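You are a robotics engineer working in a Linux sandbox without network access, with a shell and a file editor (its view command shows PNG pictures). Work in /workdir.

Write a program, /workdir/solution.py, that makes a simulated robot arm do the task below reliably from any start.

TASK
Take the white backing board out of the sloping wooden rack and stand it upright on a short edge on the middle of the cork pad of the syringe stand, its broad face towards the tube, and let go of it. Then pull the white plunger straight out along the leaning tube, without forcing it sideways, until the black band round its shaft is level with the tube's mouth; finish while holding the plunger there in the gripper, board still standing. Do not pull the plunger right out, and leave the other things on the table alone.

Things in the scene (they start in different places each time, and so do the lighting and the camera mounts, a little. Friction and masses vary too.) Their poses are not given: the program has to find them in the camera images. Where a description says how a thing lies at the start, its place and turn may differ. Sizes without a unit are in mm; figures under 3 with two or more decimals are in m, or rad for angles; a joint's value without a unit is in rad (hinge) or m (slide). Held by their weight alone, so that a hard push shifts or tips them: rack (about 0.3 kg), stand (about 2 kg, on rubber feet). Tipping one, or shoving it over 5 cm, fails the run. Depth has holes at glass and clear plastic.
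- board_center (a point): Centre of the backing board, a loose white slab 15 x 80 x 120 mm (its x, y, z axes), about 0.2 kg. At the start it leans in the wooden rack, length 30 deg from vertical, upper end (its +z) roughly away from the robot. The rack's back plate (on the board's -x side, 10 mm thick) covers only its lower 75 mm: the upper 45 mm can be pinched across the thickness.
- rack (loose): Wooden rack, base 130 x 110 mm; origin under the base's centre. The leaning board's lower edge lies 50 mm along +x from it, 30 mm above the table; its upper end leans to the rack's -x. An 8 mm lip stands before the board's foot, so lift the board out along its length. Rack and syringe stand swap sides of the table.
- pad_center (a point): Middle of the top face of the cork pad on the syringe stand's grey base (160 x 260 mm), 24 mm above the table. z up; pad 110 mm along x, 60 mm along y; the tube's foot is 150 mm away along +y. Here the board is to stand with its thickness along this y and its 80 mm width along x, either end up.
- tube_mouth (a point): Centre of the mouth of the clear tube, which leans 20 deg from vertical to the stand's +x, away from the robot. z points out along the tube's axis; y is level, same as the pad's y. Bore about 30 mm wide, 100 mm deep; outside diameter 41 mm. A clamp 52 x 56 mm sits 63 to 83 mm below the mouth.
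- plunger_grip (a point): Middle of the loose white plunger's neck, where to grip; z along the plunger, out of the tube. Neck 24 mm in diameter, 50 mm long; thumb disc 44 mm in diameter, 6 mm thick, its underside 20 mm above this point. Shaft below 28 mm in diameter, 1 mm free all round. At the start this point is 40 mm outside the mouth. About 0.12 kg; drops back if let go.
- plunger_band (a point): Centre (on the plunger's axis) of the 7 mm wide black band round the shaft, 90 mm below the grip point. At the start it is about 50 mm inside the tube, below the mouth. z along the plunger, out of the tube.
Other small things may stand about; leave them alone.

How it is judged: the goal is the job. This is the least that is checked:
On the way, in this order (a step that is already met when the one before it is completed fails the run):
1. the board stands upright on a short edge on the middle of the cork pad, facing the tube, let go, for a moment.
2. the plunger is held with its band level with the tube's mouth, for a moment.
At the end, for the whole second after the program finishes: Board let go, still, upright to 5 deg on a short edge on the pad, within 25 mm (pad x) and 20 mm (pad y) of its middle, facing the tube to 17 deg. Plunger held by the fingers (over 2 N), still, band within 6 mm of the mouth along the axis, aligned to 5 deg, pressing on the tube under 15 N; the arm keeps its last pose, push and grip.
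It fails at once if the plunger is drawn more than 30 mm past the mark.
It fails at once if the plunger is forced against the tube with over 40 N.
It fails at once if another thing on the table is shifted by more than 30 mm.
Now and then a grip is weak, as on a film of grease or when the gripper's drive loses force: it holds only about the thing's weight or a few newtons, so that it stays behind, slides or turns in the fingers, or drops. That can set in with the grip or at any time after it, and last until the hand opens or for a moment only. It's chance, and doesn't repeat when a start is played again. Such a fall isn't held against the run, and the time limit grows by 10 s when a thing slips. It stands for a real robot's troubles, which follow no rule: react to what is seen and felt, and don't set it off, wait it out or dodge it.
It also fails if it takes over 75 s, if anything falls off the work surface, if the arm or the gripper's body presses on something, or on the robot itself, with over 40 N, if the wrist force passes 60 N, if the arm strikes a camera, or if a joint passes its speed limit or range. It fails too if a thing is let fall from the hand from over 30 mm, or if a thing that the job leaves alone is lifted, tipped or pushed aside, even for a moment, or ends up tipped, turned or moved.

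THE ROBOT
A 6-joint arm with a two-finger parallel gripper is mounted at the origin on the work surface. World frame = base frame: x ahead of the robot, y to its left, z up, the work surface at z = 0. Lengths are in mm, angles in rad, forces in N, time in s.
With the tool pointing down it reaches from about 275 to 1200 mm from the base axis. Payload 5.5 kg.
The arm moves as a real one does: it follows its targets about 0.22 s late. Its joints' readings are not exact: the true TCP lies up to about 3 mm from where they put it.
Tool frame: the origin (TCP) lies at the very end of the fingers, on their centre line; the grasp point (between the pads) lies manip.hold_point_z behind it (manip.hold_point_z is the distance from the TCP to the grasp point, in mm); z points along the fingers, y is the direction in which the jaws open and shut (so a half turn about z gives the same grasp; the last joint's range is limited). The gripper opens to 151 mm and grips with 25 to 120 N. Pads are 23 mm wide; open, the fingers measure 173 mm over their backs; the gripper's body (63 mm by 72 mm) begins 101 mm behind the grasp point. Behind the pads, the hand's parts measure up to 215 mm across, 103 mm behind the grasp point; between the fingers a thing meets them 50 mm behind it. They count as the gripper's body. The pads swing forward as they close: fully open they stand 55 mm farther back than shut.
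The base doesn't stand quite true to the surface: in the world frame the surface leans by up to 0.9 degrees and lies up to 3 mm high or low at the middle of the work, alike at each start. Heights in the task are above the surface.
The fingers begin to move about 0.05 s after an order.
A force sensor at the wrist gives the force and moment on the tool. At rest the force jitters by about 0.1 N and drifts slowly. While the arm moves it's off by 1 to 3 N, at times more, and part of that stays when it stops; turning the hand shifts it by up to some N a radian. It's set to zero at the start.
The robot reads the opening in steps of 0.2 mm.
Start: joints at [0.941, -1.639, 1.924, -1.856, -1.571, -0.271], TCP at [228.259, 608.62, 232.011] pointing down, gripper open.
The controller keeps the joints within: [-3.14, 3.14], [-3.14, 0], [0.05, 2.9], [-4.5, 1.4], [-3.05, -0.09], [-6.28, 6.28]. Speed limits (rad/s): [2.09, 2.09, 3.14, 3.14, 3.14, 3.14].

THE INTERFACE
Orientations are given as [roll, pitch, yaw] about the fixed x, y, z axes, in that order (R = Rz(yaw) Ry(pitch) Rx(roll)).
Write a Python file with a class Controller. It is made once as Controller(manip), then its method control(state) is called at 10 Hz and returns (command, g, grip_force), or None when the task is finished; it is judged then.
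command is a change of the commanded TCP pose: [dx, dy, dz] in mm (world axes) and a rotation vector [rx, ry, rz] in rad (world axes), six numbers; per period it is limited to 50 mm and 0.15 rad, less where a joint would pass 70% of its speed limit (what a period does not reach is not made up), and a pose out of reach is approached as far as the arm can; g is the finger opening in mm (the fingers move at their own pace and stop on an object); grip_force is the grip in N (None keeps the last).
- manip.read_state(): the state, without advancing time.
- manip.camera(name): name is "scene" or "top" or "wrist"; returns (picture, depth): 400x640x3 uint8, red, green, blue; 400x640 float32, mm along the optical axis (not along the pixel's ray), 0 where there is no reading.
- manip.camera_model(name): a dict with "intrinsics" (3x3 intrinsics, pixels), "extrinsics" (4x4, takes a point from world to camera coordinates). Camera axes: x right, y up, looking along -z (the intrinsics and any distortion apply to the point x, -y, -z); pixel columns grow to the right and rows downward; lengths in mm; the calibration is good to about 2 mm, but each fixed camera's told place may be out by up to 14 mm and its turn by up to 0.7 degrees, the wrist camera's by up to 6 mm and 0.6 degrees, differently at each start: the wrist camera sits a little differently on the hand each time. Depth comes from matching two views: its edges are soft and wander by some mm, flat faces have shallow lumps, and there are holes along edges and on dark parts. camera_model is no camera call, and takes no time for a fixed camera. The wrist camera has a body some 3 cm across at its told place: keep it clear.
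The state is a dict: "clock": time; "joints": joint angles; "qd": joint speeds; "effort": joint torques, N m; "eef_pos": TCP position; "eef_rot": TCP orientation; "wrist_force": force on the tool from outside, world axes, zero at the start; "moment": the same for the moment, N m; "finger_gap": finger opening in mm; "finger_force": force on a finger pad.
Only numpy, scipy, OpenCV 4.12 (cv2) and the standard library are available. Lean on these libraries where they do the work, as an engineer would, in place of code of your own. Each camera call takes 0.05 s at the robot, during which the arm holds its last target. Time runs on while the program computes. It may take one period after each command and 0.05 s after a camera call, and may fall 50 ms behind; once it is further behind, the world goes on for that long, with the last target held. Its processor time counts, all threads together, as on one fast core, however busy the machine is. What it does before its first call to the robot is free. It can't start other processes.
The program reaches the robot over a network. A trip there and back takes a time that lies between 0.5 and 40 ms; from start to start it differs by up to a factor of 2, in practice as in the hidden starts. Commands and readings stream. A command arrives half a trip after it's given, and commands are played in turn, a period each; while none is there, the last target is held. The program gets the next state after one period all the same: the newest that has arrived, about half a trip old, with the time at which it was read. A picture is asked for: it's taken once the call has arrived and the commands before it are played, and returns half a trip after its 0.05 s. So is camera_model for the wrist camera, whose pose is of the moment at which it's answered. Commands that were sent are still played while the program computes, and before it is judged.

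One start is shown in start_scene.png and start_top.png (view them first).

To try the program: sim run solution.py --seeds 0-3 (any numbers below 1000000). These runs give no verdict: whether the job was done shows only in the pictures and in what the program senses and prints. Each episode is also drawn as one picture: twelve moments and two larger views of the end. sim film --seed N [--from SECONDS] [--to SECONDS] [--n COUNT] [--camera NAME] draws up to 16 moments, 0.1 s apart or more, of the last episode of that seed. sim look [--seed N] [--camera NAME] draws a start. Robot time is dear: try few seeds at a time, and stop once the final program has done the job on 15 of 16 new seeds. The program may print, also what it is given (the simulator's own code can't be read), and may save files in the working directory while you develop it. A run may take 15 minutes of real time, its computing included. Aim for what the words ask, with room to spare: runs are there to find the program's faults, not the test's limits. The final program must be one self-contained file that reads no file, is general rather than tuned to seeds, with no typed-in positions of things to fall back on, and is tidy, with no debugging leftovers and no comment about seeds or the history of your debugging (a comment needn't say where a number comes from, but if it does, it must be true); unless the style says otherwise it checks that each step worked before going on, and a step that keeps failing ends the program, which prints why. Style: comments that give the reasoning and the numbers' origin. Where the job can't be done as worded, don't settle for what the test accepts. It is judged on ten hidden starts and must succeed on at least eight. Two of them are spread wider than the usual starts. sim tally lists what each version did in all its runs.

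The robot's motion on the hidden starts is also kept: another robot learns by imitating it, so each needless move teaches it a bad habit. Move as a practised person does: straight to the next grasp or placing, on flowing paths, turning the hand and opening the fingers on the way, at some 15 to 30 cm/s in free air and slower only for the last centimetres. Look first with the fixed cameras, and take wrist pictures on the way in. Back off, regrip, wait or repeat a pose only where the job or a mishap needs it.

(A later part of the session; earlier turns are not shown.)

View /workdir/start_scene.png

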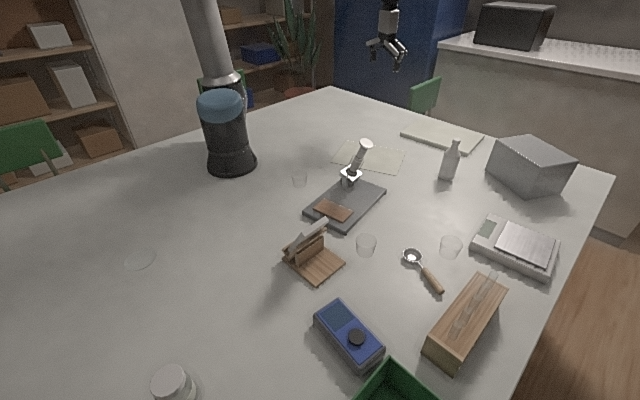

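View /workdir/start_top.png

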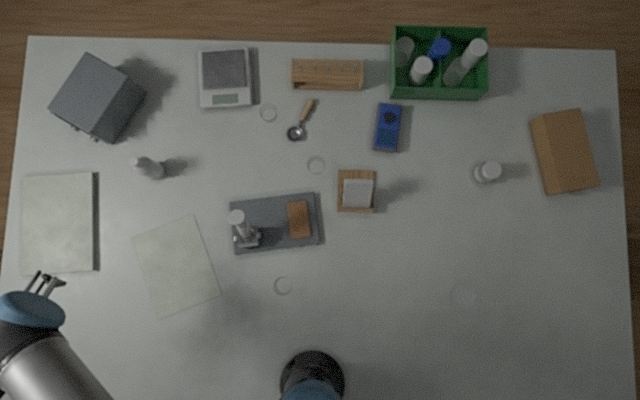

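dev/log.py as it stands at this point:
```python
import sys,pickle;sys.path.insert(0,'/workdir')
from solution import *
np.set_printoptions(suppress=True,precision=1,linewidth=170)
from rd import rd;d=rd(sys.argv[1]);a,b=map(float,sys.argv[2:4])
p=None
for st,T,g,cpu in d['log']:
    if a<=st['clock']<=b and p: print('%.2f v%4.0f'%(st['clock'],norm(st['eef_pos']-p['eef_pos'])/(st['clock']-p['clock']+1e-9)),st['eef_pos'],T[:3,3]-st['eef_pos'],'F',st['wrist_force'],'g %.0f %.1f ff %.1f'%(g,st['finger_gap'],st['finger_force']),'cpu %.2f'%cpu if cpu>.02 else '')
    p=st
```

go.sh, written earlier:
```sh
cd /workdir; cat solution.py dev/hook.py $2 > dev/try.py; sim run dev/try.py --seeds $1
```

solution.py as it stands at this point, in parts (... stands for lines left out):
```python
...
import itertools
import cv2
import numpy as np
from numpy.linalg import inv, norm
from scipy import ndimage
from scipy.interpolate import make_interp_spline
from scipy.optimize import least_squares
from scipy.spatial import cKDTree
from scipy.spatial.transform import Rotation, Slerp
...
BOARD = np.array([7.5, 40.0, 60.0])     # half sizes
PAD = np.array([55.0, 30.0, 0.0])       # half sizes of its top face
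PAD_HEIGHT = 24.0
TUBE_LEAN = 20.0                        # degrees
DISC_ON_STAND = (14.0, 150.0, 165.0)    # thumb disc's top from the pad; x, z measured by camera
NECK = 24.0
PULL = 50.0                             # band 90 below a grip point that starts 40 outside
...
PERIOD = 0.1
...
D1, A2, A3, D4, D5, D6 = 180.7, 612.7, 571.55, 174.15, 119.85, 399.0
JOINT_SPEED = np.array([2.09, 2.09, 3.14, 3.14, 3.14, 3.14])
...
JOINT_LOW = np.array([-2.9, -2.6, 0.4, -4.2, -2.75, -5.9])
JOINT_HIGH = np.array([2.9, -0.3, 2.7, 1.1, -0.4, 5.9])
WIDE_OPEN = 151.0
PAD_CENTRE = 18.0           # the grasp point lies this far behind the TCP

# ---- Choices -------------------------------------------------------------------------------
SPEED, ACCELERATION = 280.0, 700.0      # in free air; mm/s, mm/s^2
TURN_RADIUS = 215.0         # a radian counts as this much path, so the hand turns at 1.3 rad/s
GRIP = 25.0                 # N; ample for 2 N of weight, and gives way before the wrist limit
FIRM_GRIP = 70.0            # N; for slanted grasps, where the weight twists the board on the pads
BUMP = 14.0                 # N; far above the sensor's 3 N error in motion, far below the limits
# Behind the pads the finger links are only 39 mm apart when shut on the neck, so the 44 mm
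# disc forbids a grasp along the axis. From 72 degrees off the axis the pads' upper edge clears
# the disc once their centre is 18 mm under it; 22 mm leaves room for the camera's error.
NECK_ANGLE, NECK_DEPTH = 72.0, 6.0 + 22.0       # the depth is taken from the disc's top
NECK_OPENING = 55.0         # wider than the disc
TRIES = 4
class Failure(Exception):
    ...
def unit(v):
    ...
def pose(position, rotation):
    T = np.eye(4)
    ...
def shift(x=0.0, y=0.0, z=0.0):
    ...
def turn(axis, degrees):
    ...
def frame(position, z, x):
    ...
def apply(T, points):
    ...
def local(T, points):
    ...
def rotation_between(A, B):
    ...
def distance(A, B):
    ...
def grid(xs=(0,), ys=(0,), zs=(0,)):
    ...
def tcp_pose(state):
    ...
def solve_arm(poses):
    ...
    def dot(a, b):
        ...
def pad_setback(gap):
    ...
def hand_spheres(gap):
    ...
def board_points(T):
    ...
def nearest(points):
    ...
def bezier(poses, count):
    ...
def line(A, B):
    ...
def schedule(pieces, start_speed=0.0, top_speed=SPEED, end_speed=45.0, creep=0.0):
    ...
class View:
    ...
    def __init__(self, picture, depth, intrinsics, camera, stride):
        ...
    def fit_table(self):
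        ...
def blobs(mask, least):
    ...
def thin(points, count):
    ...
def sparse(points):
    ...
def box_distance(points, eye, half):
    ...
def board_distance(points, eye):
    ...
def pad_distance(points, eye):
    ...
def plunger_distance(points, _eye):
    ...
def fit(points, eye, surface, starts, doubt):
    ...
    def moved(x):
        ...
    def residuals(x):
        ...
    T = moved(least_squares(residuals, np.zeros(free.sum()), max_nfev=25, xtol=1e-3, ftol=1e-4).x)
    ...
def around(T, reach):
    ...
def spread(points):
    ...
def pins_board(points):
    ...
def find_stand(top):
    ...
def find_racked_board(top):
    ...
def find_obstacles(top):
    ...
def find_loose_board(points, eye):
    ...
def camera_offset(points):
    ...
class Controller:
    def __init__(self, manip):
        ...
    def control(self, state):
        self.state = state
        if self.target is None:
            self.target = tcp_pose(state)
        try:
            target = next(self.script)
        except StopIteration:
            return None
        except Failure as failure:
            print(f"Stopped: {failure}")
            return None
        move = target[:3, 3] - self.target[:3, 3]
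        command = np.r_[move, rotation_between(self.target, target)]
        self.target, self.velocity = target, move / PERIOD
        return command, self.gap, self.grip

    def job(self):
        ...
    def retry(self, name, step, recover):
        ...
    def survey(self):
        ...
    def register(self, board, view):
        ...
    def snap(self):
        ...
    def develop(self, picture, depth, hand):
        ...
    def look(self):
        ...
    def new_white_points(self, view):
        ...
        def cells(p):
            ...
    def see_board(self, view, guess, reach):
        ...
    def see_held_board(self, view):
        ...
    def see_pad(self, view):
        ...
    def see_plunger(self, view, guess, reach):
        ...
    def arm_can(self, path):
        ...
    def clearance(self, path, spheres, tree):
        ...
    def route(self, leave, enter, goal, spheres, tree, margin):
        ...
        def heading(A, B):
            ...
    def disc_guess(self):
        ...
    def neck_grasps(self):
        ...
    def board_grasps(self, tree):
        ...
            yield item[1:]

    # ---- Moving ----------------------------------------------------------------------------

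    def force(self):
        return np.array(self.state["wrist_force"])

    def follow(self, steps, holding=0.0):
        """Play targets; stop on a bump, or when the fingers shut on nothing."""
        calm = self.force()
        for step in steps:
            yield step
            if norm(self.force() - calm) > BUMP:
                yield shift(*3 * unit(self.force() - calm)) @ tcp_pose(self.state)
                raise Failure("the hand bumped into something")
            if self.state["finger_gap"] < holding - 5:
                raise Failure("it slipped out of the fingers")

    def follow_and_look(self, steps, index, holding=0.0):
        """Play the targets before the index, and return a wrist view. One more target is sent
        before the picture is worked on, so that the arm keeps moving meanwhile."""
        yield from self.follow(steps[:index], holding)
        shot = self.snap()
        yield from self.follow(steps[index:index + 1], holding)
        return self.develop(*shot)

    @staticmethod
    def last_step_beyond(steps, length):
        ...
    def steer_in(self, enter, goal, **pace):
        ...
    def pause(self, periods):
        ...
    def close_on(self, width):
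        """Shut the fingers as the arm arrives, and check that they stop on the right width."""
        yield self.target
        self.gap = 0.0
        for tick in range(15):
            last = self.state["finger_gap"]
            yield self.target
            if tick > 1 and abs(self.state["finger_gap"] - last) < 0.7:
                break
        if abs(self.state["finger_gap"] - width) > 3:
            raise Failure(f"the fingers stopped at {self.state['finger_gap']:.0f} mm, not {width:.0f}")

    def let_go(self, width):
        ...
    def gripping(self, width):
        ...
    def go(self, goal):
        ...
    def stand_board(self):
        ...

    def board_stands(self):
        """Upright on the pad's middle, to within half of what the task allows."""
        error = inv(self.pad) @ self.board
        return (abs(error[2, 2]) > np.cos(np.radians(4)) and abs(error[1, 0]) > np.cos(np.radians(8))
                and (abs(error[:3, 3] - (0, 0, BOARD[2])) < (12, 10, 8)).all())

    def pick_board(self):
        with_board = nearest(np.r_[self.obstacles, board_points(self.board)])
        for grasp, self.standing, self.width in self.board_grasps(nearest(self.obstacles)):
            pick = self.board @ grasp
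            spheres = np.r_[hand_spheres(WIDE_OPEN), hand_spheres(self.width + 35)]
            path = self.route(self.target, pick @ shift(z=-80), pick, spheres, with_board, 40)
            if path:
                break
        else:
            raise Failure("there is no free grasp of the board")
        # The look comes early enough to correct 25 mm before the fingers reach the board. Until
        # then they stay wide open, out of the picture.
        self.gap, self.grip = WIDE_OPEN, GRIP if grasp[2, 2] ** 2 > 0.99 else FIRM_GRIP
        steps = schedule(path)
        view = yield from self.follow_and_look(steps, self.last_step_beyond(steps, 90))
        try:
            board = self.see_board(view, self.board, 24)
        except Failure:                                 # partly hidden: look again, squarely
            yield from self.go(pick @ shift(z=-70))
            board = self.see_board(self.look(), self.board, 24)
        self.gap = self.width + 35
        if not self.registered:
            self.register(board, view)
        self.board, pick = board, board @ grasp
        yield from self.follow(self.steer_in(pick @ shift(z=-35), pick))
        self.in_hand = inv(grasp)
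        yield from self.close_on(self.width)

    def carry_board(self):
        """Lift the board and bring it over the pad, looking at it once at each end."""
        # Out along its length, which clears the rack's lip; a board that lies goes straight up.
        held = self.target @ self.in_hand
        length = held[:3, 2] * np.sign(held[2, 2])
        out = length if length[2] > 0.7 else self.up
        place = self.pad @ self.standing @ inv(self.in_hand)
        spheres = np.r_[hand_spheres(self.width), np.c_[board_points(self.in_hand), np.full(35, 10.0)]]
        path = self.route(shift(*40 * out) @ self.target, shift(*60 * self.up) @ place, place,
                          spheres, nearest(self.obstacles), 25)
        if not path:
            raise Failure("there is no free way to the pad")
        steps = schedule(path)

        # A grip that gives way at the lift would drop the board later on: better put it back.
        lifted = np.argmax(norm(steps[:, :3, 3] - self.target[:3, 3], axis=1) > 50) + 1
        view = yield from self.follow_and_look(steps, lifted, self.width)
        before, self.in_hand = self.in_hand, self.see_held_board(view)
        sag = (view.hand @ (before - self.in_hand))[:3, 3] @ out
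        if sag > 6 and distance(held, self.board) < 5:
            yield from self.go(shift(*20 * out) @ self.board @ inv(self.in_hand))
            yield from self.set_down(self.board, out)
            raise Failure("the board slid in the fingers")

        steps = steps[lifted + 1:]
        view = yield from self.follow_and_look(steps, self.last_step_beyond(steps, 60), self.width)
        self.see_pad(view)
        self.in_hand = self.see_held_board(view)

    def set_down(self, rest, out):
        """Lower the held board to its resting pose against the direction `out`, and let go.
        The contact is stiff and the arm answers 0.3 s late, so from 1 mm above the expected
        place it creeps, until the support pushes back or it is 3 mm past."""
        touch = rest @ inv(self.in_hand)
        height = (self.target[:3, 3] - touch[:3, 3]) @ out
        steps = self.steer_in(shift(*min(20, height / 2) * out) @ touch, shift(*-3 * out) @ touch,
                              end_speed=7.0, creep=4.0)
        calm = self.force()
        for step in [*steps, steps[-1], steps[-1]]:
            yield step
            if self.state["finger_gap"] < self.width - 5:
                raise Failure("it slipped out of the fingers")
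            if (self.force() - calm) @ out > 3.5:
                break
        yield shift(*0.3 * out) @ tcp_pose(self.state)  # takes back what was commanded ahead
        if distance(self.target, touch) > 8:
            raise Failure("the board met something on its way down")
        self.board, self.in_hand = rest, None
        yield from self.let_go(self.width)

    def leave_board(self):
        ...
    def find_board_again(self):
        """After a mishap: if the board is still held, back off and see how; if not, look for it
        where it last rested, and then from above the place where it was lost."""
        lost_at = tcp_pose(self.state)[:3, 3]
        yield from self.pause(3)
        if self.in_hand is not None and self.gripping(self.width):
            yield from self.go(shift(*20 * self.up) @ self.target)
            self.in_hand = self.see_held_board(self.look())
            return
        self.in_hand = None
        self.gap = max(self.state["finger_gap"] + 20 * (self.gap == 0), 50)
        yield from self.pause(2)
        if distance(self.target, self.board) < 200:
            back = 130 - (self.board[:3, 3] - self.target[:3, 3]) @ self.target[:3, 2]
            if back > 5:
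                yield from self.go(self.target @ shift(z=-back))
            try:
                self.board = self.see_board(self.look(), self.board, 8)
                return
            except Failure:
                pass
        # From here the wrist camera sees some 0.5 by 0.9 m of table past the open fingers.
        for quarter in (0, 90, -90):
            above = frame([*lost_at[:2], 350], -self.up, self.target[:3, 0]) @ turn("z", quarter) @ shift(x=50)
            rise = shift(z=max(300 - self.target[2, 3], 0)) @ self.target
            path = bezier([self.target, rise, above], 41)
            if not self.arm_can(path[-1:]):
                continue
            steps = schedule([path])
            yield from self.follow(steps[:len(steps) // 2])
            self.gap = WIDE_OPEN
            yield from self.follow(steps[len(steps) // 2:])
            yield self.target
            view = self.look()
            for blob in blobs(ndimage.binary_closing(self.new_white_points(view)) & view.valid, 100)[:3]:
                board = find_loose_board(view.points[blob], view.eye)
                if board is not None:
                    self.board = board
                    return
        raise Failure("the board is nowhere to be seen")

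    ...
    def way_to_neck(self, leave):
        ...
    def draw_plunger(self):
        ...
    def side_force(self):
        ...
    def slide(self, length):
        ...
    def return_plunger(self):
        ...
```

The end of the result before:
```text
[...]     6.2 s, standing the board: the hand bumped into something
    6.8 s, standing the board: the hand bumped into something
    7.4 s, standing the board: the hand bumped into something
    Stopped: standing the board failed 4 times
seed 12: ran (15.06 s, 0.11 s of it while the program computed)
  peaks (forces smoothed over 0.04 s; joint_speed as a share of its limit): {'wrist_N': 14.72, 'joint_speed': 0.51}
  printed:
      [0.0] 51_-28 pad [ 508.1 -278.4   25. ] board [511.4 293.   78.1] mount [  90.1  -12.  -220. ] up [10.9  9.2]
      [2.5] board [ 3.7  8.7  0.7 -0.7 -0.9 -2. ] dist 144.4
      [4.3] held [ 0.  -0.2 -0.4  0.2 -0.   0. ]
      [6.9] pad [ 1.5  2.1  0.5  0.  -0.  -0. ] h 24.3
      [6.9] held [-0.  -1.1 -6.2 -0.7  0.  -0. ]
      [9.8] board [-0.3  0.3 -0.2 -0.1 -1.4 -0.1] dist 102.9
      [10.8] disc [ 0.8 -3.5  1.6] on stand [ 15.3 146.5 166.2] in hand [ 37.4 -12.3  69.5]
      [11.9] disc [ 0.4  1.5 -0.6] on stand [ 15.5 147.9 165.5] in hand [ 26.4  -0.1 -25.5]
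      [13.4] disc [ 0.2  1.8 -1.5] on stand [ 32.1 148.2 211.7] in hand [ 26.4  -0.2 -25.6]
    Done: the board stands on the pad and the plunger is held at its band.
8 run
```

```bash
cd /workdir; python3 dev/log.py 46_-30 2.3 5.0; echo; python3 dev/log.py 62_4 4.8 6.2; echo; python3 dev/log.py 57_-24 3.6 8;echo; python3 dev/log.py 48_9 4.6 6.2; echo;  python3 dev/log.py 51_-28 4.3 7; echo;  python3 dev/log.py 55_9 4.8 6.2; sim film --seed 5 --from 3.2 --to 4.3 --n 8 --camera wrist
```

```text
2.43 v 182 [459.7 218.1 197.1] [ -8.5 -22.9 -32.7] F [ 0.4 -1.8 -0.4] g 50 150.7 ff 0.0 cpu 0.02
2.53 v 112 [460.4 209.4 190. ] [-21.4 -14.5 -42.8] F [ 1.1 -0.9  0.8] g 50 148.8 ff 0.0 
2.63 v 122 [457.7 202.9 180.1] [-28.3  -9.  -47.5] F [ 0.7 -0.2  1.2] g 50 137.7 ff 0.0 
2.73 v 148 [451.5 198.7 167.4] [-28.5  -6.2 -45.5] F [0.8 0.  0.5] g 50 122.9 ff 0.0 
2.83 v 170 [442.8 196.3 153. ] [-24.4  -4.8 -38.7] F [ 0.6 -0.4 -0.1] g 50 105.0 ff 0.0 
2.93 v 162 [434.2 194.7 139.4] [-19.   -3.9 -30.6] F [ 0.9 -0.7 -0.8] g 50 84.7 ff 0.0 
3.03 v 135 [427.1 193.3 128.1] [-13.5  -2.8 -21.9] F [ 0.7 -0.5 -0.7] g 50 68.5 ff 0.0 
3.13 v 104 [421.7 192.1 119.3] [ -8.   -1.6 -13.1] F [-0.1 -0.8 -0.3] g 50 52.4 ff 0.0 
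3.23 v  74 [417.9 191.3 113. ] [-4.2 -0.9 -6.8] F [ 0.5 -0.2  0.2] g 0 49.9 ff 0.0 
3.33 v  44 [415.5 190.9 109.3] [-1.8 -0.4 -3.1] F [-0.2 -0.3  0.1] g 0 47.4 ff 0.0 
3.43 v  21 [414.4 190.6 107.5] [-0.7 -0.2 -1.3] F [-0.1 -0.2 -0.3] g 0 31.7 ff 0.0 
3.53 v   9 [414.  190.5 106.8] [-0.3 -0.1 -0.6] F [ 0.2 -0.1 -0.3] g 0 15.7 ff 0.0 
3.63 v   1 [414.1 190.5 106.8] [-0.4 -0.1 -0.6] F [ 0.2  0.5 10.4] g 0 14.0 ff 25.5 
3.73 v   0 [414.1 190.5 106.8] [1.4 0.3 2.4] F [ 0.2  0.7 11.9] g 0 14.0 ff 25.7 cpu 0.04
3.83 v   0 [414.1 190.5 106.8] [ 6.6  1.5 11.2] F [-0.1  0.4 10.9] g 0 14.0 ff 25.6 
3.93 v   4 [414.1 190.6 107.2] [-0.1 -0.2 -3. ] F [-0.4 -0.5 -2.6] g 0 14.0 ff 24.7 
4.03 v  35 [415.9 191.  110.1] [-1.9 -0.6 -5.9] F [ 0.1 -0.5 -0.6] g 0 14.0 ff 24.8 
4.13 v  11 [417.  191.  110.5] [-2.9 -0.7 -6.3] F [-0.2  0.1 -0.6] g 0 14.0 ff 24.9 
4.23 v  33 [415.4 190.7 107.6] [-1.4 -0.4 -3.4] F [-0.6 -0.3 -1.2] g 0 14.0 ff 24.8 
4.33 v  11 [415.1 190.6 106.6] [-1.  -0.2  0.7] F [-1.5  2.  32.6] g 0 14.0 ff 29.3 
4.43 v   1 [415.1 190.6 106.4] [-1.  -0.1  8.6] F [-2.3  2.6 41.7] g 0 14.0 ff 30.4 
4.53 v   3 [415.  190.6 106.7] [ 0.4  0.  -3. ] F [ 0.3  2.1 17.6] g 0 14.0 ff 27.4 
4.63 v  18 [414.2 190.5 108.3] [ 1.2  0.2 -4.6] F [ 0.3 -0.1 -1.9] g 0 14.0 ff 24.7 
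4.73 v   6 [414.7 190.5 108.7] [ 0.7  0.1 -4.9] F [ 0.4  0.3 -1.2] g 0 14.0 ff 24.8 
4.83 v  21 [415.  190.6 106.6] [ 0.4  0.1 -2.9] F [-1.9  0.7 24.4] g 0 14.0 ff 28.1 
4.93 v   4 [415.3 190.6 106.4] [0.1 0.1 0.5] F [-8.   0.6 46.9] g 0 14.0 ff 30.7 

4.82 v  19 [ 545.9 -151.3  108.6] [-0.7 -0.1 -1.2] F [ 0.4  0.3 -0.2] g 0 31.7 ff 0.0 
4.92 v   8 [ 545.5 -151.4  107.9] [-0.3 -0.  -0.5] F [-1.4  0.4  7.2] g 0 15.7 ff 3.0 
5.02 v   2 [ 545.5 -151.5  108.1] [-0.3  0.1 -0.6] F [ 0.1  1.9 10.1] g 0 14.0 ff 25.6 
5.12 v   0 [ 545.6 -151.5  108. ] [1.5 0.3 2.3] F [ 0.2  2.3 11.3] g 0 14.0 ff 25.7 
5.22 v   0 [ 545.6 -151.5  108.1] [ 6.7  1.  11.2] F [ 0.1  2.  10.2] g 0 14.0 ff 25.6 
5.32 v   5 [ 545.7 -151.3  108.4] [15.4  1.9 25.7] F [-0.6 -0.1 -2.3] g 0 14.0 ff 24.7 
5.42 v  37 [ 547.6 -151.   111.5] [-0.1 -0.6 -2.9] F [-0.3 -0.4 -3.1] g 0 14.0 ff 24.7 
5.52 v  86 [ 552.1 -150.5  118.9] [ -4.6  -1.  -10.3] F [ 0.2 -0.4 -0.5] g 0 14.0 ff 24.7 
5.62 v  22 [ 553.8 -150.9  120.2] [ -6.3  -0.6 -11.6] F [ 0.6 -0.4  0.4] g 0 14.0 ff 24.8 
5.72 v  62 [ 550.7 -151.   114.8] [-3.2 -0.5 -6.2] F [-0.8 -0.1 -2. ] g 0 14.0 ff 24.7 
5.82 v  40 [ 548.8 -151.2  111.4] [-1.3 -0.3  0.3] F [-0.4  0.1 -1.3] g 0 14.0 ff 24.7 
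5.92 v  18 [ 548.  -151.3  109.8] [-0.4 -0.   9.7] F [-0.5 -0.2 -1.1] g 0 14.0 ff 24.7 
6.02 v   4 [ 547.6 -151.4  109.9] [ 0.1  0.1 15.8] F [ 0.5 -0.1 -2.1] g 0 14.0 ff 24.7 
6.12 v  28 [ 547.4 -151.3  112.6] [ 0.2  0.1 16. ] F [ 0.4 -0.2 -2.2] g 0 14.0 ff 24.7 

3.62 v  73 [565.6 176.4 110.1] [-3.8  1.1 -6.6] F [-0.4  0.3 -0.7] g 0 49.9 ff 0.0 
3.72 v  43 [563.4 177.  106.4] [-1.6  0.5 -3. ] F [-0.1 -0.  -0.7] g 0 46.3 ff 0.0 
3.82 v  20 [562.5 177.3 104.7] [-0.7  0.2 -1.3] F [-0.1  0.  -0.4] g 0 30.3 ff 0.0 
3.92 v   8 [562.1 177.4 104. ] [-0.3  0.1 -0.5] F [-1.8  0.1 20.5] g 0 14.6 ff 12.9 
4.02 v   1 [562.2 177.4 104.1] [ 1.3 -0.4  2.2] F [-0.  -0.8  9.6] g 0 14.0 ff 25.9 cpu 0.04
4.12 v   2 [562.1 177.5 104. ] [ 6.2 -1.8 10.9] F [-0.3 -0.1  2.9] g 0 14.0 ff 25.3 
4.22 v   5 [562.2 177.3 104.5] [14.1 -3.8 24.7] F [-0.9 -0.2 -2.7] g 0 14.0 ff 24.6 
4.32 v  39 [564.1 176.8 107.9] [22.4 -7.  40.7] F [-1.3  0.1 -2.6] g 0 14.0 ff 24.7 
4.42 v  90 [568.5 175.5 115.7] [ 25.6 -14.7  55.8] F [-0.4 -0.4 -2.5] g 0 13.4 ff 24.8 
4.58 v 143 [580.1 171.9 136.1] [ 14.1 -11.   35.4] F [ 0.1  0.6 -0.5] g 0 3.3 ff 0.0 
4.68 v 150 [585.9 168.2 149.4] [ 8.2 -7.3 22.1] F [ 0.7 -0.5  0.1] g 0 0.0 ff 0.0 
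4.78 v 130 [590.7 164.4 160.9] [ 3.5 -3.6 10.6] F [0.4 0.3 0.9] g 0 0.0 ff 0.0 
4.88 v  66 [592.8 162.4 166.8] [ 1.4 -1.6  4.6] F [ 0.  -0.4  0.4] g 50 0.0 ff 0.0 
4.98 v  29 [593.6 161.5 169.5] [ 0.5 -0.7  2. ] F [0.2 0.1 0.5] g 50 3.8 ff 0.0 
5.08 v  12 [593.9 161.1 170.6] [ 1.5 -0.6  3.2] F [0.  0.1 0.2] g 50 19.6 ff 0.0 
5.18 v   6 [594.1 161.  171.2] [ 5.2 -1.5  9.4] F [ 0.  -0.1 -0.3] g 50 35.7 ff 0.0 
5.28 v  11 [594.5 160.8 172.1] [ 8.4 -2.4 15. ] F [-0.4 -0.1 -0.6] g 50 49.5 ff 0.0 
5.38 v  33 [596.1 160.3 175. ] [ 9.6 -2.7 16.9] F [-0.  -0.1 -0.8] g 50 49.9 ff 0.0 
5.48 v  56 [598.8 159.6 179.8] [ 8.1 -2.3 14.4] F [-0.1  0.  -0.6] g 50 49.9 ff 0.0 
5.58 v  61 [601.8 158.7 185. ] [8.  0.1 9.3] F [ 0.2  0.2 -0.4] g 151 49.9 ff 0.0 cpu 0.05
5.76 v  43 [605.5 157.7 191.5] [ 6.8  4.2 -2.4] F [-0.2 -0.1  0.4] g 151 53.8 ff 0.0 
5.92 v  20 [608.2 158.3 193.6] [  5.5   7.3 -12.2] F [-0.2 -0.3  0.3] g 50 80.3 ff 0.0 cpu 0.02
6.03 v  24 [609.9 159.5 192.5] [ -0.2   9.  -22.2] F [-0.  -0.2  0.4] g 50 88.7 ff 0.0 
6.12 v  50 [611.6 161.8 188.4] [-12.7   8.1 -32.3] F [ 0.2 -0.1 -0.2] g 50 73.0 ff 0.0 
6.22 v  76 [611.5 164.6 181.4] [-26.1   6.3 -41. ] F [0.4 0.3 0.6] g 50 57.0 ff 0.0 
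6.33 v 112 [607.6 167.  171.3] [-30.5   5.7 -43.9] F [0.8 0.  0.7] g 50 49.9 ff 0.0 
6.42 v 152 [599.4 168.8 158.6] [-28.1   5.5 -40.9] F [0.4 0.3 0.4] g 50 49.9 ff 0.0 
6.53 v 166 [589.9 170.5 145.1] [-22.6   5.  -34.4] F [-0.3  0.2 -0.3] g 50 49.9 ff 0.0 
6.62 v 150 [581.4 172.2 132.8] [-17.1   4.2 -27.2] F [ 0.4 -0.8  0.2] g 50 49.9 ff 0.0 
6.72 v 122 [574.8 173.7 122.6] [-11.9   3.1 -19.4] F [-0.8 -0.5 -0.7] g 50 49.9 ff 0.0 
6.83 v  94 [569.8 174.9 114.7] [ -7.    1.9 -11.5] F [-0.3 -0.4 -0.6] g 50 49.9 ff 0.0 
6.92 v  66 [566.4 175.8 109.1] [-3.6  1.  -5.9] F [-0.4 -0.3 -0.4] g 0 49.9 ff 0.0 
7.03 v  39 [564.4 176.4 105.9] [-1.5  0.4 -2.7] F [-0.3  0.2 -0.2] g 0 46.3 ff 0.0 
7.12 v  18 [563.5 176.6 104.4] [-0.6  0.2 -1.1] F [-0.1  0.  -0.2] g 0 30.3 ff 0.0 
7.22 v   8 [563.  176.8 103.8] [-0.1  0.  -0.6] F [-8.7  2.  29.6] g 0 14.6 ff 12.8 
7.33 v   2 [563.  176.8 104. ] [ 1.5 -0.5  2.1] F [-2.3  0.1 14.3] g 0 14.2 ff 24.8 cpu 0.04
7.42 v   0 [563.  176.8 104. ] [ 6.5 -1.9 10.5] F [-2.5  0.1 13.1] g 0 14.2 ff 24.7 
7.53 v   5 [563.3 176.6 104.5] [ 0.3 -0.  -3. ] F [-0.7  0.1 -2.8] g 0 14.0 ff 24.6 
7.62 v  34 [565.1 176.1 107.2] [-1.5  0.5 -5.8] F [-0.1  0.5 -1.4] g 0 14.0 ff 24.7 
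7.72 v   8 [565.9 176.  107.2] [-2.3  0.6 -5.8] F [-0.3  0.3 -1. ] g 0 14.0 ff 24.8 
7.83 v  31 [564.6 176.3 104.5] [-1.1  0.3 -3. ] F [-0.8  0.4 -1.8] g 0 14.0 ff 24.8 
7.92 v   6 [564.6 176.5 103.8] [-1.   0.2  0.7] F [-1.2 -1.5 29.2] g 0 14.0 ff 28.5 

4.60 v 153 [ 476.6 -280.3  145. ] [-10.5  13.4 -31. ] F [-0.5  0.6 -0.4] g 50 67.2 ff 0.0 
4.70 v 131 [ 473.1 -275.2  133.4] [ -8.1   9.5 -22.1] F [-0.4  0.1 -1. ] g 50 51.5 ff 0.0 
4.80 v 104 [ 469.9 -271.3  124.3] [ -5.    5.6 -13.1] F [-0.2  0.3 -0.3] g 50 49.9 ff 0.0 
4.90 v  73 [ 467.5 -268.6  118. ] [-2.6  2.9 -6.7] F [-0.4  0.2 -0.5] g 0 49.9 ff 0.0 
5.00 v  43 [ 466.  -267.   114.3] [-1.1  1.2 -3. ] F [-0.1 -0.7 -0.4] g 0 46.3 ff 0.0 
5.10 v  20 [ 465.4 -266.3  112.5] [-0.5  0.5 -1.3] F [-0.4 -0.2 -0. ] g 0 30.3 ff 0.0 
5.20 v   9 [ 465.1 -265.9  111.8] [-0.1  0.2 -0.6] F [-1.3  1.7 18.2] g 0 14.6 ff 12.2 
5.30 v   1 [ 465.1 -266.   111.9] [ 1.  -0.9  2.2] F [-0.2  0.4 11.8] g 0 14.0 ff 25.0 
5.40 v   0 [ 465.1 -266.   112. ] [ 4.4 -4.4 10.6] F [-0.4  0.5 10.9] g 0 14.0 ff 24.9 
5.50 v   5 [ 465.3 -266.1  112.4] [ 0. -0. -3.] F [-0.1  0.3 -2.8] g 0 14.0 ff 24.7 
5.60 v  34 [ 466.5 -267.4  115.3] [-1.2  1.2 -5.9] F [-0.3 -0.2 -1. ] g 0 14.0 ff 24.7 
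5.70 v   8 [ 467.  -268.   115.2] [-1.7  1.8 -5.8] F [-0.4 -0.5 -1.1] g 0 14.0 ff 24.7 
5.80 v  31 [ 466.1 -267.   112.4] [-0.8  0.8 -3. ] F [-0.5 -0.  -1.8] g 0 14.0 ff 24.7 
5.90 v   7 [ 466.  -266.9  111.8] [-0.7  0.7  0.8] F [ 0.2  1.7 30.7] g 0 14.0 ff 28.6 
6.00 v   1 [ 466.  -266.9  111.7] [-0.6  0.9  8.6] F [-0.2  2.2 36.5] g 0 14.0 ff 29.2 
6.10 v   4 [ 465.9 -266.7  112. ] [ 0.2 -0.3 -3. ] F [ 1.7 -0.3 11.3] g 0 14.0 ff 26.2 
6.20 v  19 [ 465.4 -266.2  113.8] [ 0.7 -0.9 -4.7] F [-0.3  0.2 -1.5] g 0 14.0 ff 24.7 

4.33 v 137 [542.4 285.7 136.2] [ 18.  -17.9  59.1] F [-0.2  1.3 -2.6] g 0 13.8 ff 28.0 
4.42 v 136 [547.8 284.1 148.5] [ 14.8 -32.2  69.2] F [-0.2  1.  -3.7] g 0 13.8 ff 27.8 
4.53 v 191 [553.4 278.9 166.1] [  9.9 -45.7  72. ] F [ 0.6  0.8 -2.4] g 0 13.8 ff 27.8 
4.62 v 235 [558.1 269.1 186.9] [  4.8 -56.8  69.5] F [-0.1  0.9 -2.6] g 0 13.8 ff 27.8 
4.72 v 256 [561.3 255.4 208.3] [  0.6 -65.4  64.4] F [-0.2 -0.1 -2.1] g 0 13.8 ff 27.9 
4.83 v 267 [563.  238.3 228.8] [ -2.7 -72.1  58.3] F [-0.   0.2 -0.5] g 0 13.8 ff 28.1 
4.92 v 272 [563.4 218.8 247.7] [ -5.2 -77.1  51.9] F [ 0.6  1.1 -1.9] g 0 13.8 ff 28.0 
5.03 v 274 [562.9 197.3 264.8] [ -7.1 -81.1  45.5] F [ 0.8  0.7 -1.1] g 0 14.2 ff 17.2 
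5.12 v 275 [561.7 174.4 280. ] [ -8.6 -84.3  39.3] F [-0.7 -0.3 -2.2] g 0 13.4 ff 31.2 
5.22 v 276 [560.  150.3 293.3] [ -9.8 -86.8  33.3] F [-0.6  0.9 -1.6] g 0 13.4 ff 31.2 
5.33 v 276 [557.8 125.3 304.8] [-10.7 -88.7  27.4] F [-0.5  0.6 -1.5] g 0 13.4 ff 31.2 
5.42 v 276 [555.3  99.6 314.5] [-11.4 -90.3  21.5] F [-1.1  0.9 -2.9] g 0 13.4 ff 31.2 
5.53 v 276 [552.5  73.3 322.4] [-11.9 -91.4  15.6] F [-0.1  0.8 -1.6] g 0 13.4 ff 31.2 
5.62 v 276 [549.5  46.7 328.7] [-12.3 -92.3   9.7] F [-0.5  0.8 -3.4] g 0 13.4 ff 31.2 
5.72 v 276 [546.4  19.6 333.1] [-12.6 -92.7   3.6] F [-0.6 -0.7 -2.2] g 0 13.4 ff 31.2 
5.83 v 275 [543.1  -7.6 335.8] [-12.8 -92.7  -2.7] F [ 0.2  0.2 -1. ] g 0 13.4 ff 31.2 
5.92 v 275 [539.8 -34.9 336.7] [-12.8 -92.3  -9.3] F [ 0.4  0.9 -1.3] g 0 13.4 ff 31.2 
6.03 v 275 [536.4 -62.2 335.7] [-12.8 -91.3 -16.3] F [-0.4  0.2 -2.2] g 0 13.4 ff 31.2 
6.12 v 275 [533.  -89.4 332.8] [-12.6 -89.7 -23.7] F [-1.1 -1.3 -0.4] g 0 13.4 ff 31.2 
6.22 v 275 [ 529.7 -116.3  327.8] [-12.3 -87.1 -31.7] F [-1.5  0.9 -1. ] g 0 13.4 ff 31.2 
6.33 v 275 [ 526.4 -142.6  320.6] [-11.7 -83.4 -40.2] F [-0.9 -0.9 -2.1] g 0 13.4 ff 31.2 
6.42 v 275 [ 523.2 -168.2  311.1] [-11.  -78.1 -49.3] F [-0.6 -0.8 -2.6] g 0 13.4 ff 31.2 
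6.53 v 275 [ 520.1 -192.8  299. ] [ -9.9 -70.9 -58.8] F [-0.6 -0.4 -2.1] g 0 13.4 ff 31.2 
6.62 v 275 [ 517.2 -215.8  284.3] [ -8.6 -61.1 -68.3] F [-0.2 -0.6 -1.2] g 0 13.4 ff 31.2 
6.72 v 274 [ 514.7 -236.7  266.8] [ -6.9 -48.  -77. ] F [ 0.  -0.4 -0.4] g 0 13.4 ff 31.2 
6.90 v 248 [ 510.8 -264.   233.2] [ -3.1 -22.4 -60.8] F [-0.7  0.9 -2.1] g 0 13.4 ff 31.2 cpu 0.02
7.00 v 190 [ 509.8 -273.5  216.8] [ -1.7 -11.7 -58.7] F [-0.2  0.3 -1.3] g 0 13.4 ff 31.2 

4.82 v  44 [ 667.  -157.8  109.4] [-1.8 -0.3 -3. ] F [-0.1 -0.2 -0.2] g 0 47.4 ff 0.0 
4.92 v  20 [ 666.  -157.9  107.7] [-0.8 -0.1 -1.3] F [-0.3 -0.1  0. ] g 0 31.7 ff 0.0 
5.02 v   9 [ 665.6 -158.   106.9] [-0.3 -0.1 -0.5] F [0.5 0.  0.5] g 0 15.7 ff 1.2 
5.12 v   1 [ 665.6 -158.1  106.9] [-0.3  0.  -0.5] F [0.6 0.9 5.1] g 0 14.0 ff 27.9 
5.22 v   0 [ 665.6 -158.1  106.9] [1.5 0.3 2.4] F [0.8 0.8 2.7] g 0 14.0 ff 27.7 
5.32 v   3 [ 665.4 -158.1  106.6] [ 6.9  0.9 11.4] F [ 0.4 -0.3  0.3] g 0 14.8 ff 6.7 
5.42 v   7 [ 665.7 -157.9  107.2] [15.4  1.8 25.4] F [-0.  -0.1 -1.4] g 0 14.8 ff 4.8 
5.52 v  38 [ 667.7 -157.7  110.5] [23.   3.6 38.6] F [-0.2  0.2 -1.5] g 0 14.8 ff 4.2 
5.62 v  88 [ 672.3 -157.1  118. ] [22.4  8.5 42.7] F [-0.9  0.3 -1.1] g 0 14.8 ff 3.3 
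5.72 v 136 [ 679.3 -156.1  129.6] [14.3 18.1 40.7] F [-0.1 -0.5 -0.5] g 0 14.6 ff 4.4 
5.90 v 134 [ 690.6 -151.6  151.1] [ 3.1 13.6 19.3] F [0.4 0.1 0.7] g 0 0.0 ff 0.0 
6.00 v  91 [ 692.6 -147.2  158.8] [ 1.   9.2 11.6] F [-0.4  0.5  0.7] g 0 0.0 ff 0.0 
6.10 v  77 [ 693.4 -142.6  164.9] [0.2 4.6 5.4] F [-0.7 -0.1  0.9] g 0 0.0 ff 0.0 
6.20 v  40 [ 693.6 -140.1  168. ] [0.  2.1 2.3] F [-0.5 -0.3  0.1] g 50 0.0 ff 0.0 
picture: /workdir/pics/part_0_5.png
```

```bash
cd /workdir; python3 - <<'E'
s=open('solution.py').read()
def rep(a,b):
    global s
    assert s.count(a)==1,(s.count(a),a);s=s.replace(a,b)
a=s.index('    def follow(self');b=s.index('    def follow_and_look')
s=s[:a]+'''    def follow(self, steps, holding=0.0):
        """Play targets; stop when something resists the motion, or the fingers shut on nothing."""
        for step in steps:
            yield step
            force = self.force()
            if norm(force) > BUMP and force @ self.velocity < -0.3 * norm(force) * norm(self.velocity):
                yield shift(*3 * unit(force)) @ tcp_pose(self.state)
                raise Failure("the hand bumped into something")
            self.check_held(holding)

    def check_held(self, width):
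        if self.state["finger_gap"] < width - 5:
            raise Failure("it slipped out of the fingers")

'''+s[b:]
rep('''            if self.state["finger_gap"] < self.width - 5:
                raise Failure("it slipped out of the fingers")
''','''            self.check_held(self.width)
''')
rep("BUMP = 14.0                 # N; far above the sensor's 3 N error in motion, far below the limits","BUMP = 15.0                 # N; well above the board's weight and the sensor's 3 N error")
rep('''        """Shut the fingers as the arm arrives, and check that they stop on the right width."""
        yield self.target
        self.gap = 0.0
''','''        """Shut the fingers as the arm arrives, and check that they stop on the right width. The
        arm would creep on by half a millimetre after they touch, so that much is taken back."""
        yield self.target
        self.gap = 0.0
        yield self.target @ shift(z=-0.6)
''')
rep("if tick > 1 and abs","if tick and abs")
rep('''        return command, self.gap, self.grip
''','''        return command, self.gap, self.grip
''')
a=s.index('    def pick_board');b=s.index('    def carry_board')
s=s[:a]+'''    def pick_board(self):
        with_board = nearest(np.r_[self.obstacles, board_points(self.board)])
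        for grasp, self.standing, self.width in self.board_grasps(nearest(self.obstacles)):
            pick = self.board @ grasp
            offset = local(pick, self.target[:3, 3])
            if -130 < offset[2] < -45 and norm(offset[:2]) < 50 and norm(rotation_between(self.target, pick)) < 0.3:
                break                                   # a regrip: the hand is there, and has just looked
            spheres = np.r_[hand_spheres(WIDE_OPEN), hand_spheres(self.width + 35)]
            path = self.route(self.target, pick @ shift(z=-80), pick, spheres, with_board, 40)
            if path:
                yield from self.approach_board(schedule(path))
                break
        else:
            raise Failure("there is no free grasp of the board")
        self.gap, self.grip = self.width + 35, GRIP if grasp[2, 2] ** 2 > 0.99 else FIRM_GRIP
        pick = self.board @ grasp
        yield from self.follow(self.steer_in(pick @ shift(z=-35), pick))
        self.in_hand = inv(grasp)
        yield from self.close_on(self.width)

    def approach_board(self, steps):
        """Go most of the way and look, early enough to correct 25 mm before the fingers reach
        the board. Until then they stay wide open, out of the picture."""
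        self.gap = WIDE_OPEN
        view = yield from self.follow_and_look(steps, self.last_step_beyond(steps, 90))
        try:
            board = self.see_board(view, self.board, 24)
        except Failure:                                 # partly hidden: look again, squarely
            yield from self.go(steps[-1] @ shift(z=-70))
            view = self.look()
            board = self.see_board(view, self.board, 24)
        if not self.registered:
            self.register(board, view)
        self.board = board

'''+s[b:]
rep("back = 130 - (","back = 85 - (")
open('solution.py','w').write(s)
E
cat > dev/sq.py <<'E'
_c=Controller.control
def _ctl(s,st):
    r=_c(s,st)
    if r is not None and s.gap==0 and 5<st['finger_gap']<30 and 0<st['finger_force']<9 and getattr(s,'had',0): s.note('squeeze',st['finger_force']); r=(r[0],r[1],120)
    s.had=s.gap==0 and (st['finger_force']>20 or getattr(s,'had',0))
    return r
Controller.control=_ctl
E
sh dev/go.sh 10-11 dev/sq.py | grep -v drawn; python3 dev/log.py 55_9 4.8 8.2; python3 dev/log.py 48_9 4.9 5.8
```

```text
seed 10: ran (15.78 s, 0.07 s of it while the program computed)
  peaks (forces smoothed over 0.04 s; joint_speed as a share of its limit): {'wrist_N': 13.78, 'joint_speed': 0.52}
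  printed:
      [0.0] 55_9 pad [553.2  86.2  22.5] board [ 647.8 -158.8   78.2] mount [  95.9   -8.7 -226.6] up [15.1  7.2]
      [3.8] board [-0.5  1.5  6.2 -1.6 -0.7 -2.6] dist 159.4
      [5.8] held [-0.  -1.3 -0.6 -0.3 -0.   0. ]
      [7.4] pad [-2.2 -1.3 -0.4 -0.   0.  -0.4] h 24.3
      [7.4] held [-0.   0.1  0.   0.1  0.   0. ]
      [10.4] board [-0.1 -0.4  0.  -0.1 -0.4  0.9] dist 98.9
      [11.6] disc [-4.9 -5.  -1. ] on stand [  9.  145.  165.7] in hand [ 32.3 -13.3  67.9]
      [12.7] disc [-0.3  1.2 -1.1] on stand [  8.5 145.6 165. ] in hand [ 25.8  -0.4 -25.9]
      [14.1] disc [-0.2  1.3 -1.9] on stand [ 25.3 145.7 211.1] in hand [ 25.8  -0.2 -25.9]
    Done: the board stands on the pad and the plunger is held at its band.
seed 11: ran (15.65 s, 0.11 s of it while the program computed)
  peaks (forces smoothed over 0.04 s; joint_speed as a share of its limit): {'wrist_N': 10.07, 'joint_speed': 0.52}
  printed:
      [0.0] 48_9 pad [478.8  86.2  24.7] board [ 437.9 -254.7   84.9] mount [  96.7  -14.4 -225. ] up [11.1 15.6]
      [4.0] board [ -9.4 -12.1   9.2   0.    0.2   1.2] dist 130.7
      [6.0] held [-0.  -0.4 -1.9  0.2  0.   0. ]
      [7.6] pad [-3.5 -1.7  2.8 -0.  -0.  -0.6] h 24.0
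      [7.6] held [-0.  -0.2  0.  -0.   0.  -0. ]
      [10.3] board [-1.2  0.1 -1.   0.3 -0.4  0.1] dist 74.7
      [11.5] disc [-2.2  0.8 -2.5] on stand [ 11.1 150.8 163.4] in hand [ 23.9 -16.2  49.4]
      [12.6] disc [ 2.2 -1.9 -0.4] on stand [ 12.6 149.1 162.5] in hand [ 26.9   0.9 -24.4]
      [14.0] disc [ 2.3 -2.4 -1.4] on stand [ 29.4 148.8 208.6] in hand [ 27.    1.  -24.3]
    Done: the board stands on the pad and the plunger is held at its band.
2 run
4.83 v  43 [ 667.3 -157.7  109.4] [-1.5 -0.2 -2.5] F [-0.  -0.2 -0.1] g 0 47.4 ff 0.0 
4.92 v  19 [ 666.4 -157.8  107.8] [-0.5 -0.1 -0.9] F [-0.2  0.1 -0.1] g 0 31.7 ff 0.0 
5.03 v   6 [ 666.1 -157.9  107.3] [-0.2 -0.  -0.4] F [-0.4 -0.3  0.3] g 0 15.7 ff 0.5 
5.12 v   2 [ 666.1 -158.   107.4] [-0.2  0.1 -0.5] F [0.1 0.5 5.5] g 0 14.0 ff 24.9 
5.22 v   0 [ 666.1 -158.1  107.3] [1.5 0.3 2.5] F [0.3 0.7 6. ] g 0 14.0 ff 24.9 
5.33 v   0 [ 666.1 -158.1  107.4] [ 6.8  1.  11.2] F [0.2 0.5 5. ] g 0 14.0 ff 24.9 
5.42 v   5 [ 666.3 -157.9  107.8] [15.5  1.8 25.4] F [-0.8 -0.3 -2.6] g 0 14.0 ff 24.5 
5.53 v  36 [ 668.2 -157.5  110.9] [23.2  3.4 38.8] F [-1.1 -0.1 -2.6] g 0 14.0 ff 24.5 
5.62 v  89 [ 672.8 -157.   118.5] [22.6  8.4 42.8] F [-1.4  0.2 -2.8] g 0 14.0 ff 24.5 
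5.81 v 131 [ 685.4 -155.3  139. ] [ 8.9 17.4 32. ] F [-0.1 -0.6 -1.4] g 0 14.0 ff 24.5 
5.91 v 101 [ 689.8 -153.1  147.8] [-2.2 32.2 31.8] F [ 0.3  0.1 -2.2] g 0 14.0 ff 24.5 
6.01 v 110 [ 692.5 -147.9  157.1] [-14.9  46.5  29.4] F [ 0.3 -0.2 -1.5] g 0 14.0 ff 24.5 
6.11 v 134 [ 691.8 -138.3  166.4] [-24.8  55.2  25.2] F [ 0.6 -1.5 -2. ] g 0 14.0 ff 24.5 
6.21 v 171 [ 687.2 -124.3  175. ] [-30.7  58.6  20.8] F [ 0.1 -1.2 -2.4] g 0 14.0 ff 24.5 
6.31 v 197 [ 679.6 -107.7  182.5] [-33.5  58.9  16.9] F [ 1.  -1.2 -2.9] g 0 14.0 ff 24.5 
6.41 v 206 [670.4 -90.3 188.7] [-34.8  58.1  13.9] F [ 0.2 -0.6 -1.9] g 0 14.0 ff 24.5 
6.51 v 206 [660.5 -73.  193.7] [-35.5  57.4  11.6] F [ 0.8 -0.3 -1.6] g 0 14.0 ff 24.6 
6.61 v 203 [650.3 -55.9 197.9] [-36.1  57.2   9.7] F [-0.8 -0.3 -1.4] g 0 14.0 ff 24.6 
6.71 v 201 [640.  -39.1 201.4] [-37.   57.7   7.8] F [ 1.1 -1.1 -0.9] g 0 14.0 ff 24.6 
6.81 v 201 [629.5 -22.3 204.4] [-38.3  59.1   5.5] F [ 0.  -0.5 -0.9] g 0 14.0 ff 24.6 
6.91 v 203 [618.7  -5.3 206.8] [-39.8  61.1   1.7] F [-0.4 -0.4 -1.3] g 0 14.0 ff 24.6 
7.01 v 208 [607.6  12.2 208.6] [-39.   59.7  -5. ] F [-0.2 -0.2 -1.9] g 0 14.0 ff 24.6 
7.11 v 215 [596.   30.4 209.2] [-33.5  51.  -14.1] F [-0.3 -0.  -2.3] g 0 14.0 ff 24.6 
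7.21 v 212 [584.6  48.2 207.8] [-24.9  37.7 -25.7] F [-0.5 -0.2 -1.7] g 0 14.0 ff 24.6 
7.39 v 162 [568.8  72.  199.7] [-11.7  15.8 -33.6] F [-1.1  1.3 -1.5] g 0 14.0 ff 24.6 cpu 0.02
7.49 v  97 [564.7  78.5 193.7] [ -8.7   7.5 -43.2] F [-0.6  0.8 -0.4] g 0 14.0 ff 24.6 
7.59 v 115 [561.5  82.9 183.6] [ -5.9   1.6 -44.2] F [-0.3  1.2 -0.6] g 0 14.0 ff 24.6 
7.69 v 136 [559.   85.1 170.4] [ -3.5  -0.9 -38.9] F [ 0.3 -0.2 -1.4] g 0 14.0 ff 24.6 
7.79 v 135 [557.3  85.3 157. ] [ -1.9  -1.2 -31.1] F [-0.2  0.2 -2. ] g 0 14.0 ff 24.6 
7.89 v 116 [556.3  84.9 145.5] [ -0.9  -0.8 -23.6] F [-0.4  0.1 -2.7] g 0 14.0 ff 24.6 
7.99 v  91 [555.8  84.5 136.4] [ -0.4  -0.4 -17.4] F [ 0.1 -0.8 -2. ] g 0 14.0 ff 24.6 
8.09 v  69 [555.4  84.3 129.6] [ -0.2  -0.2 -12.6] F [-0.   0.5 -1.9] g 0 14.0 ff 24.6 
8.19 v  50 [555.3  84.2 124.6] [-0.  -0.1 -9. ] F [-0.5  0.5 -1.9] g 0 14.0 ff 24.6 
4.91 v  73 [ 467.5 -268.4  118.1] [-2.4  2.7 -6.2] F [-0.3  0.1 -0.8] g 0 49.9 ff 0.0 
5.01 v  43 [ 466.  -266.8  114.4] [-0.9  1.  -2.5] F [-0.2 -0.4 -0.4] g 0 46.3 ff 0.0 
5.11 v  18 [ 465.4 -266.1  112.8] [-0.3  0.4 -0.9] F [-0.3 -0.1  0.1] g 0 30.3 ff 0.0 
5.21 v   6 [ 465.2 -265.9  112.2] [-0.1  0.1 -0.4] F [-3.6  4.  19. ] g 0 14.6 ff 12.1 
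5.31 v   2 [ 465.2 -266.   112.4] [ 1.  -1.   2.3] F [-0.   0.2  9.5] g 0 14.0 ff 25.2 
5.41 v   0 [ 465.2 -266.   112.4] [ 4.4 -4.5 10.8] F [-0.4  0.3  8. ] g 0 14.0 ff 25.0 
5.51 v   5 [ 465.4 -266.1  112.9] [  9.9 -10.2  24.5] F [-0.3  0.4 -2.8] g 0 14.0 ff 24.7 
5.61 v  39 [ 466.8 -267.5  116.3] [ 15.4 -15.2  38. ] F [-0.8  0.2 -2.9] g 0 14.0 ff 24.7 
5.71 v  89 [ 469.9 -270.7  124. ] [ 17.3 -12.2  42.8] F [-1.1 -0.5 -3.4] g 0 14.0 ff 24.7
```

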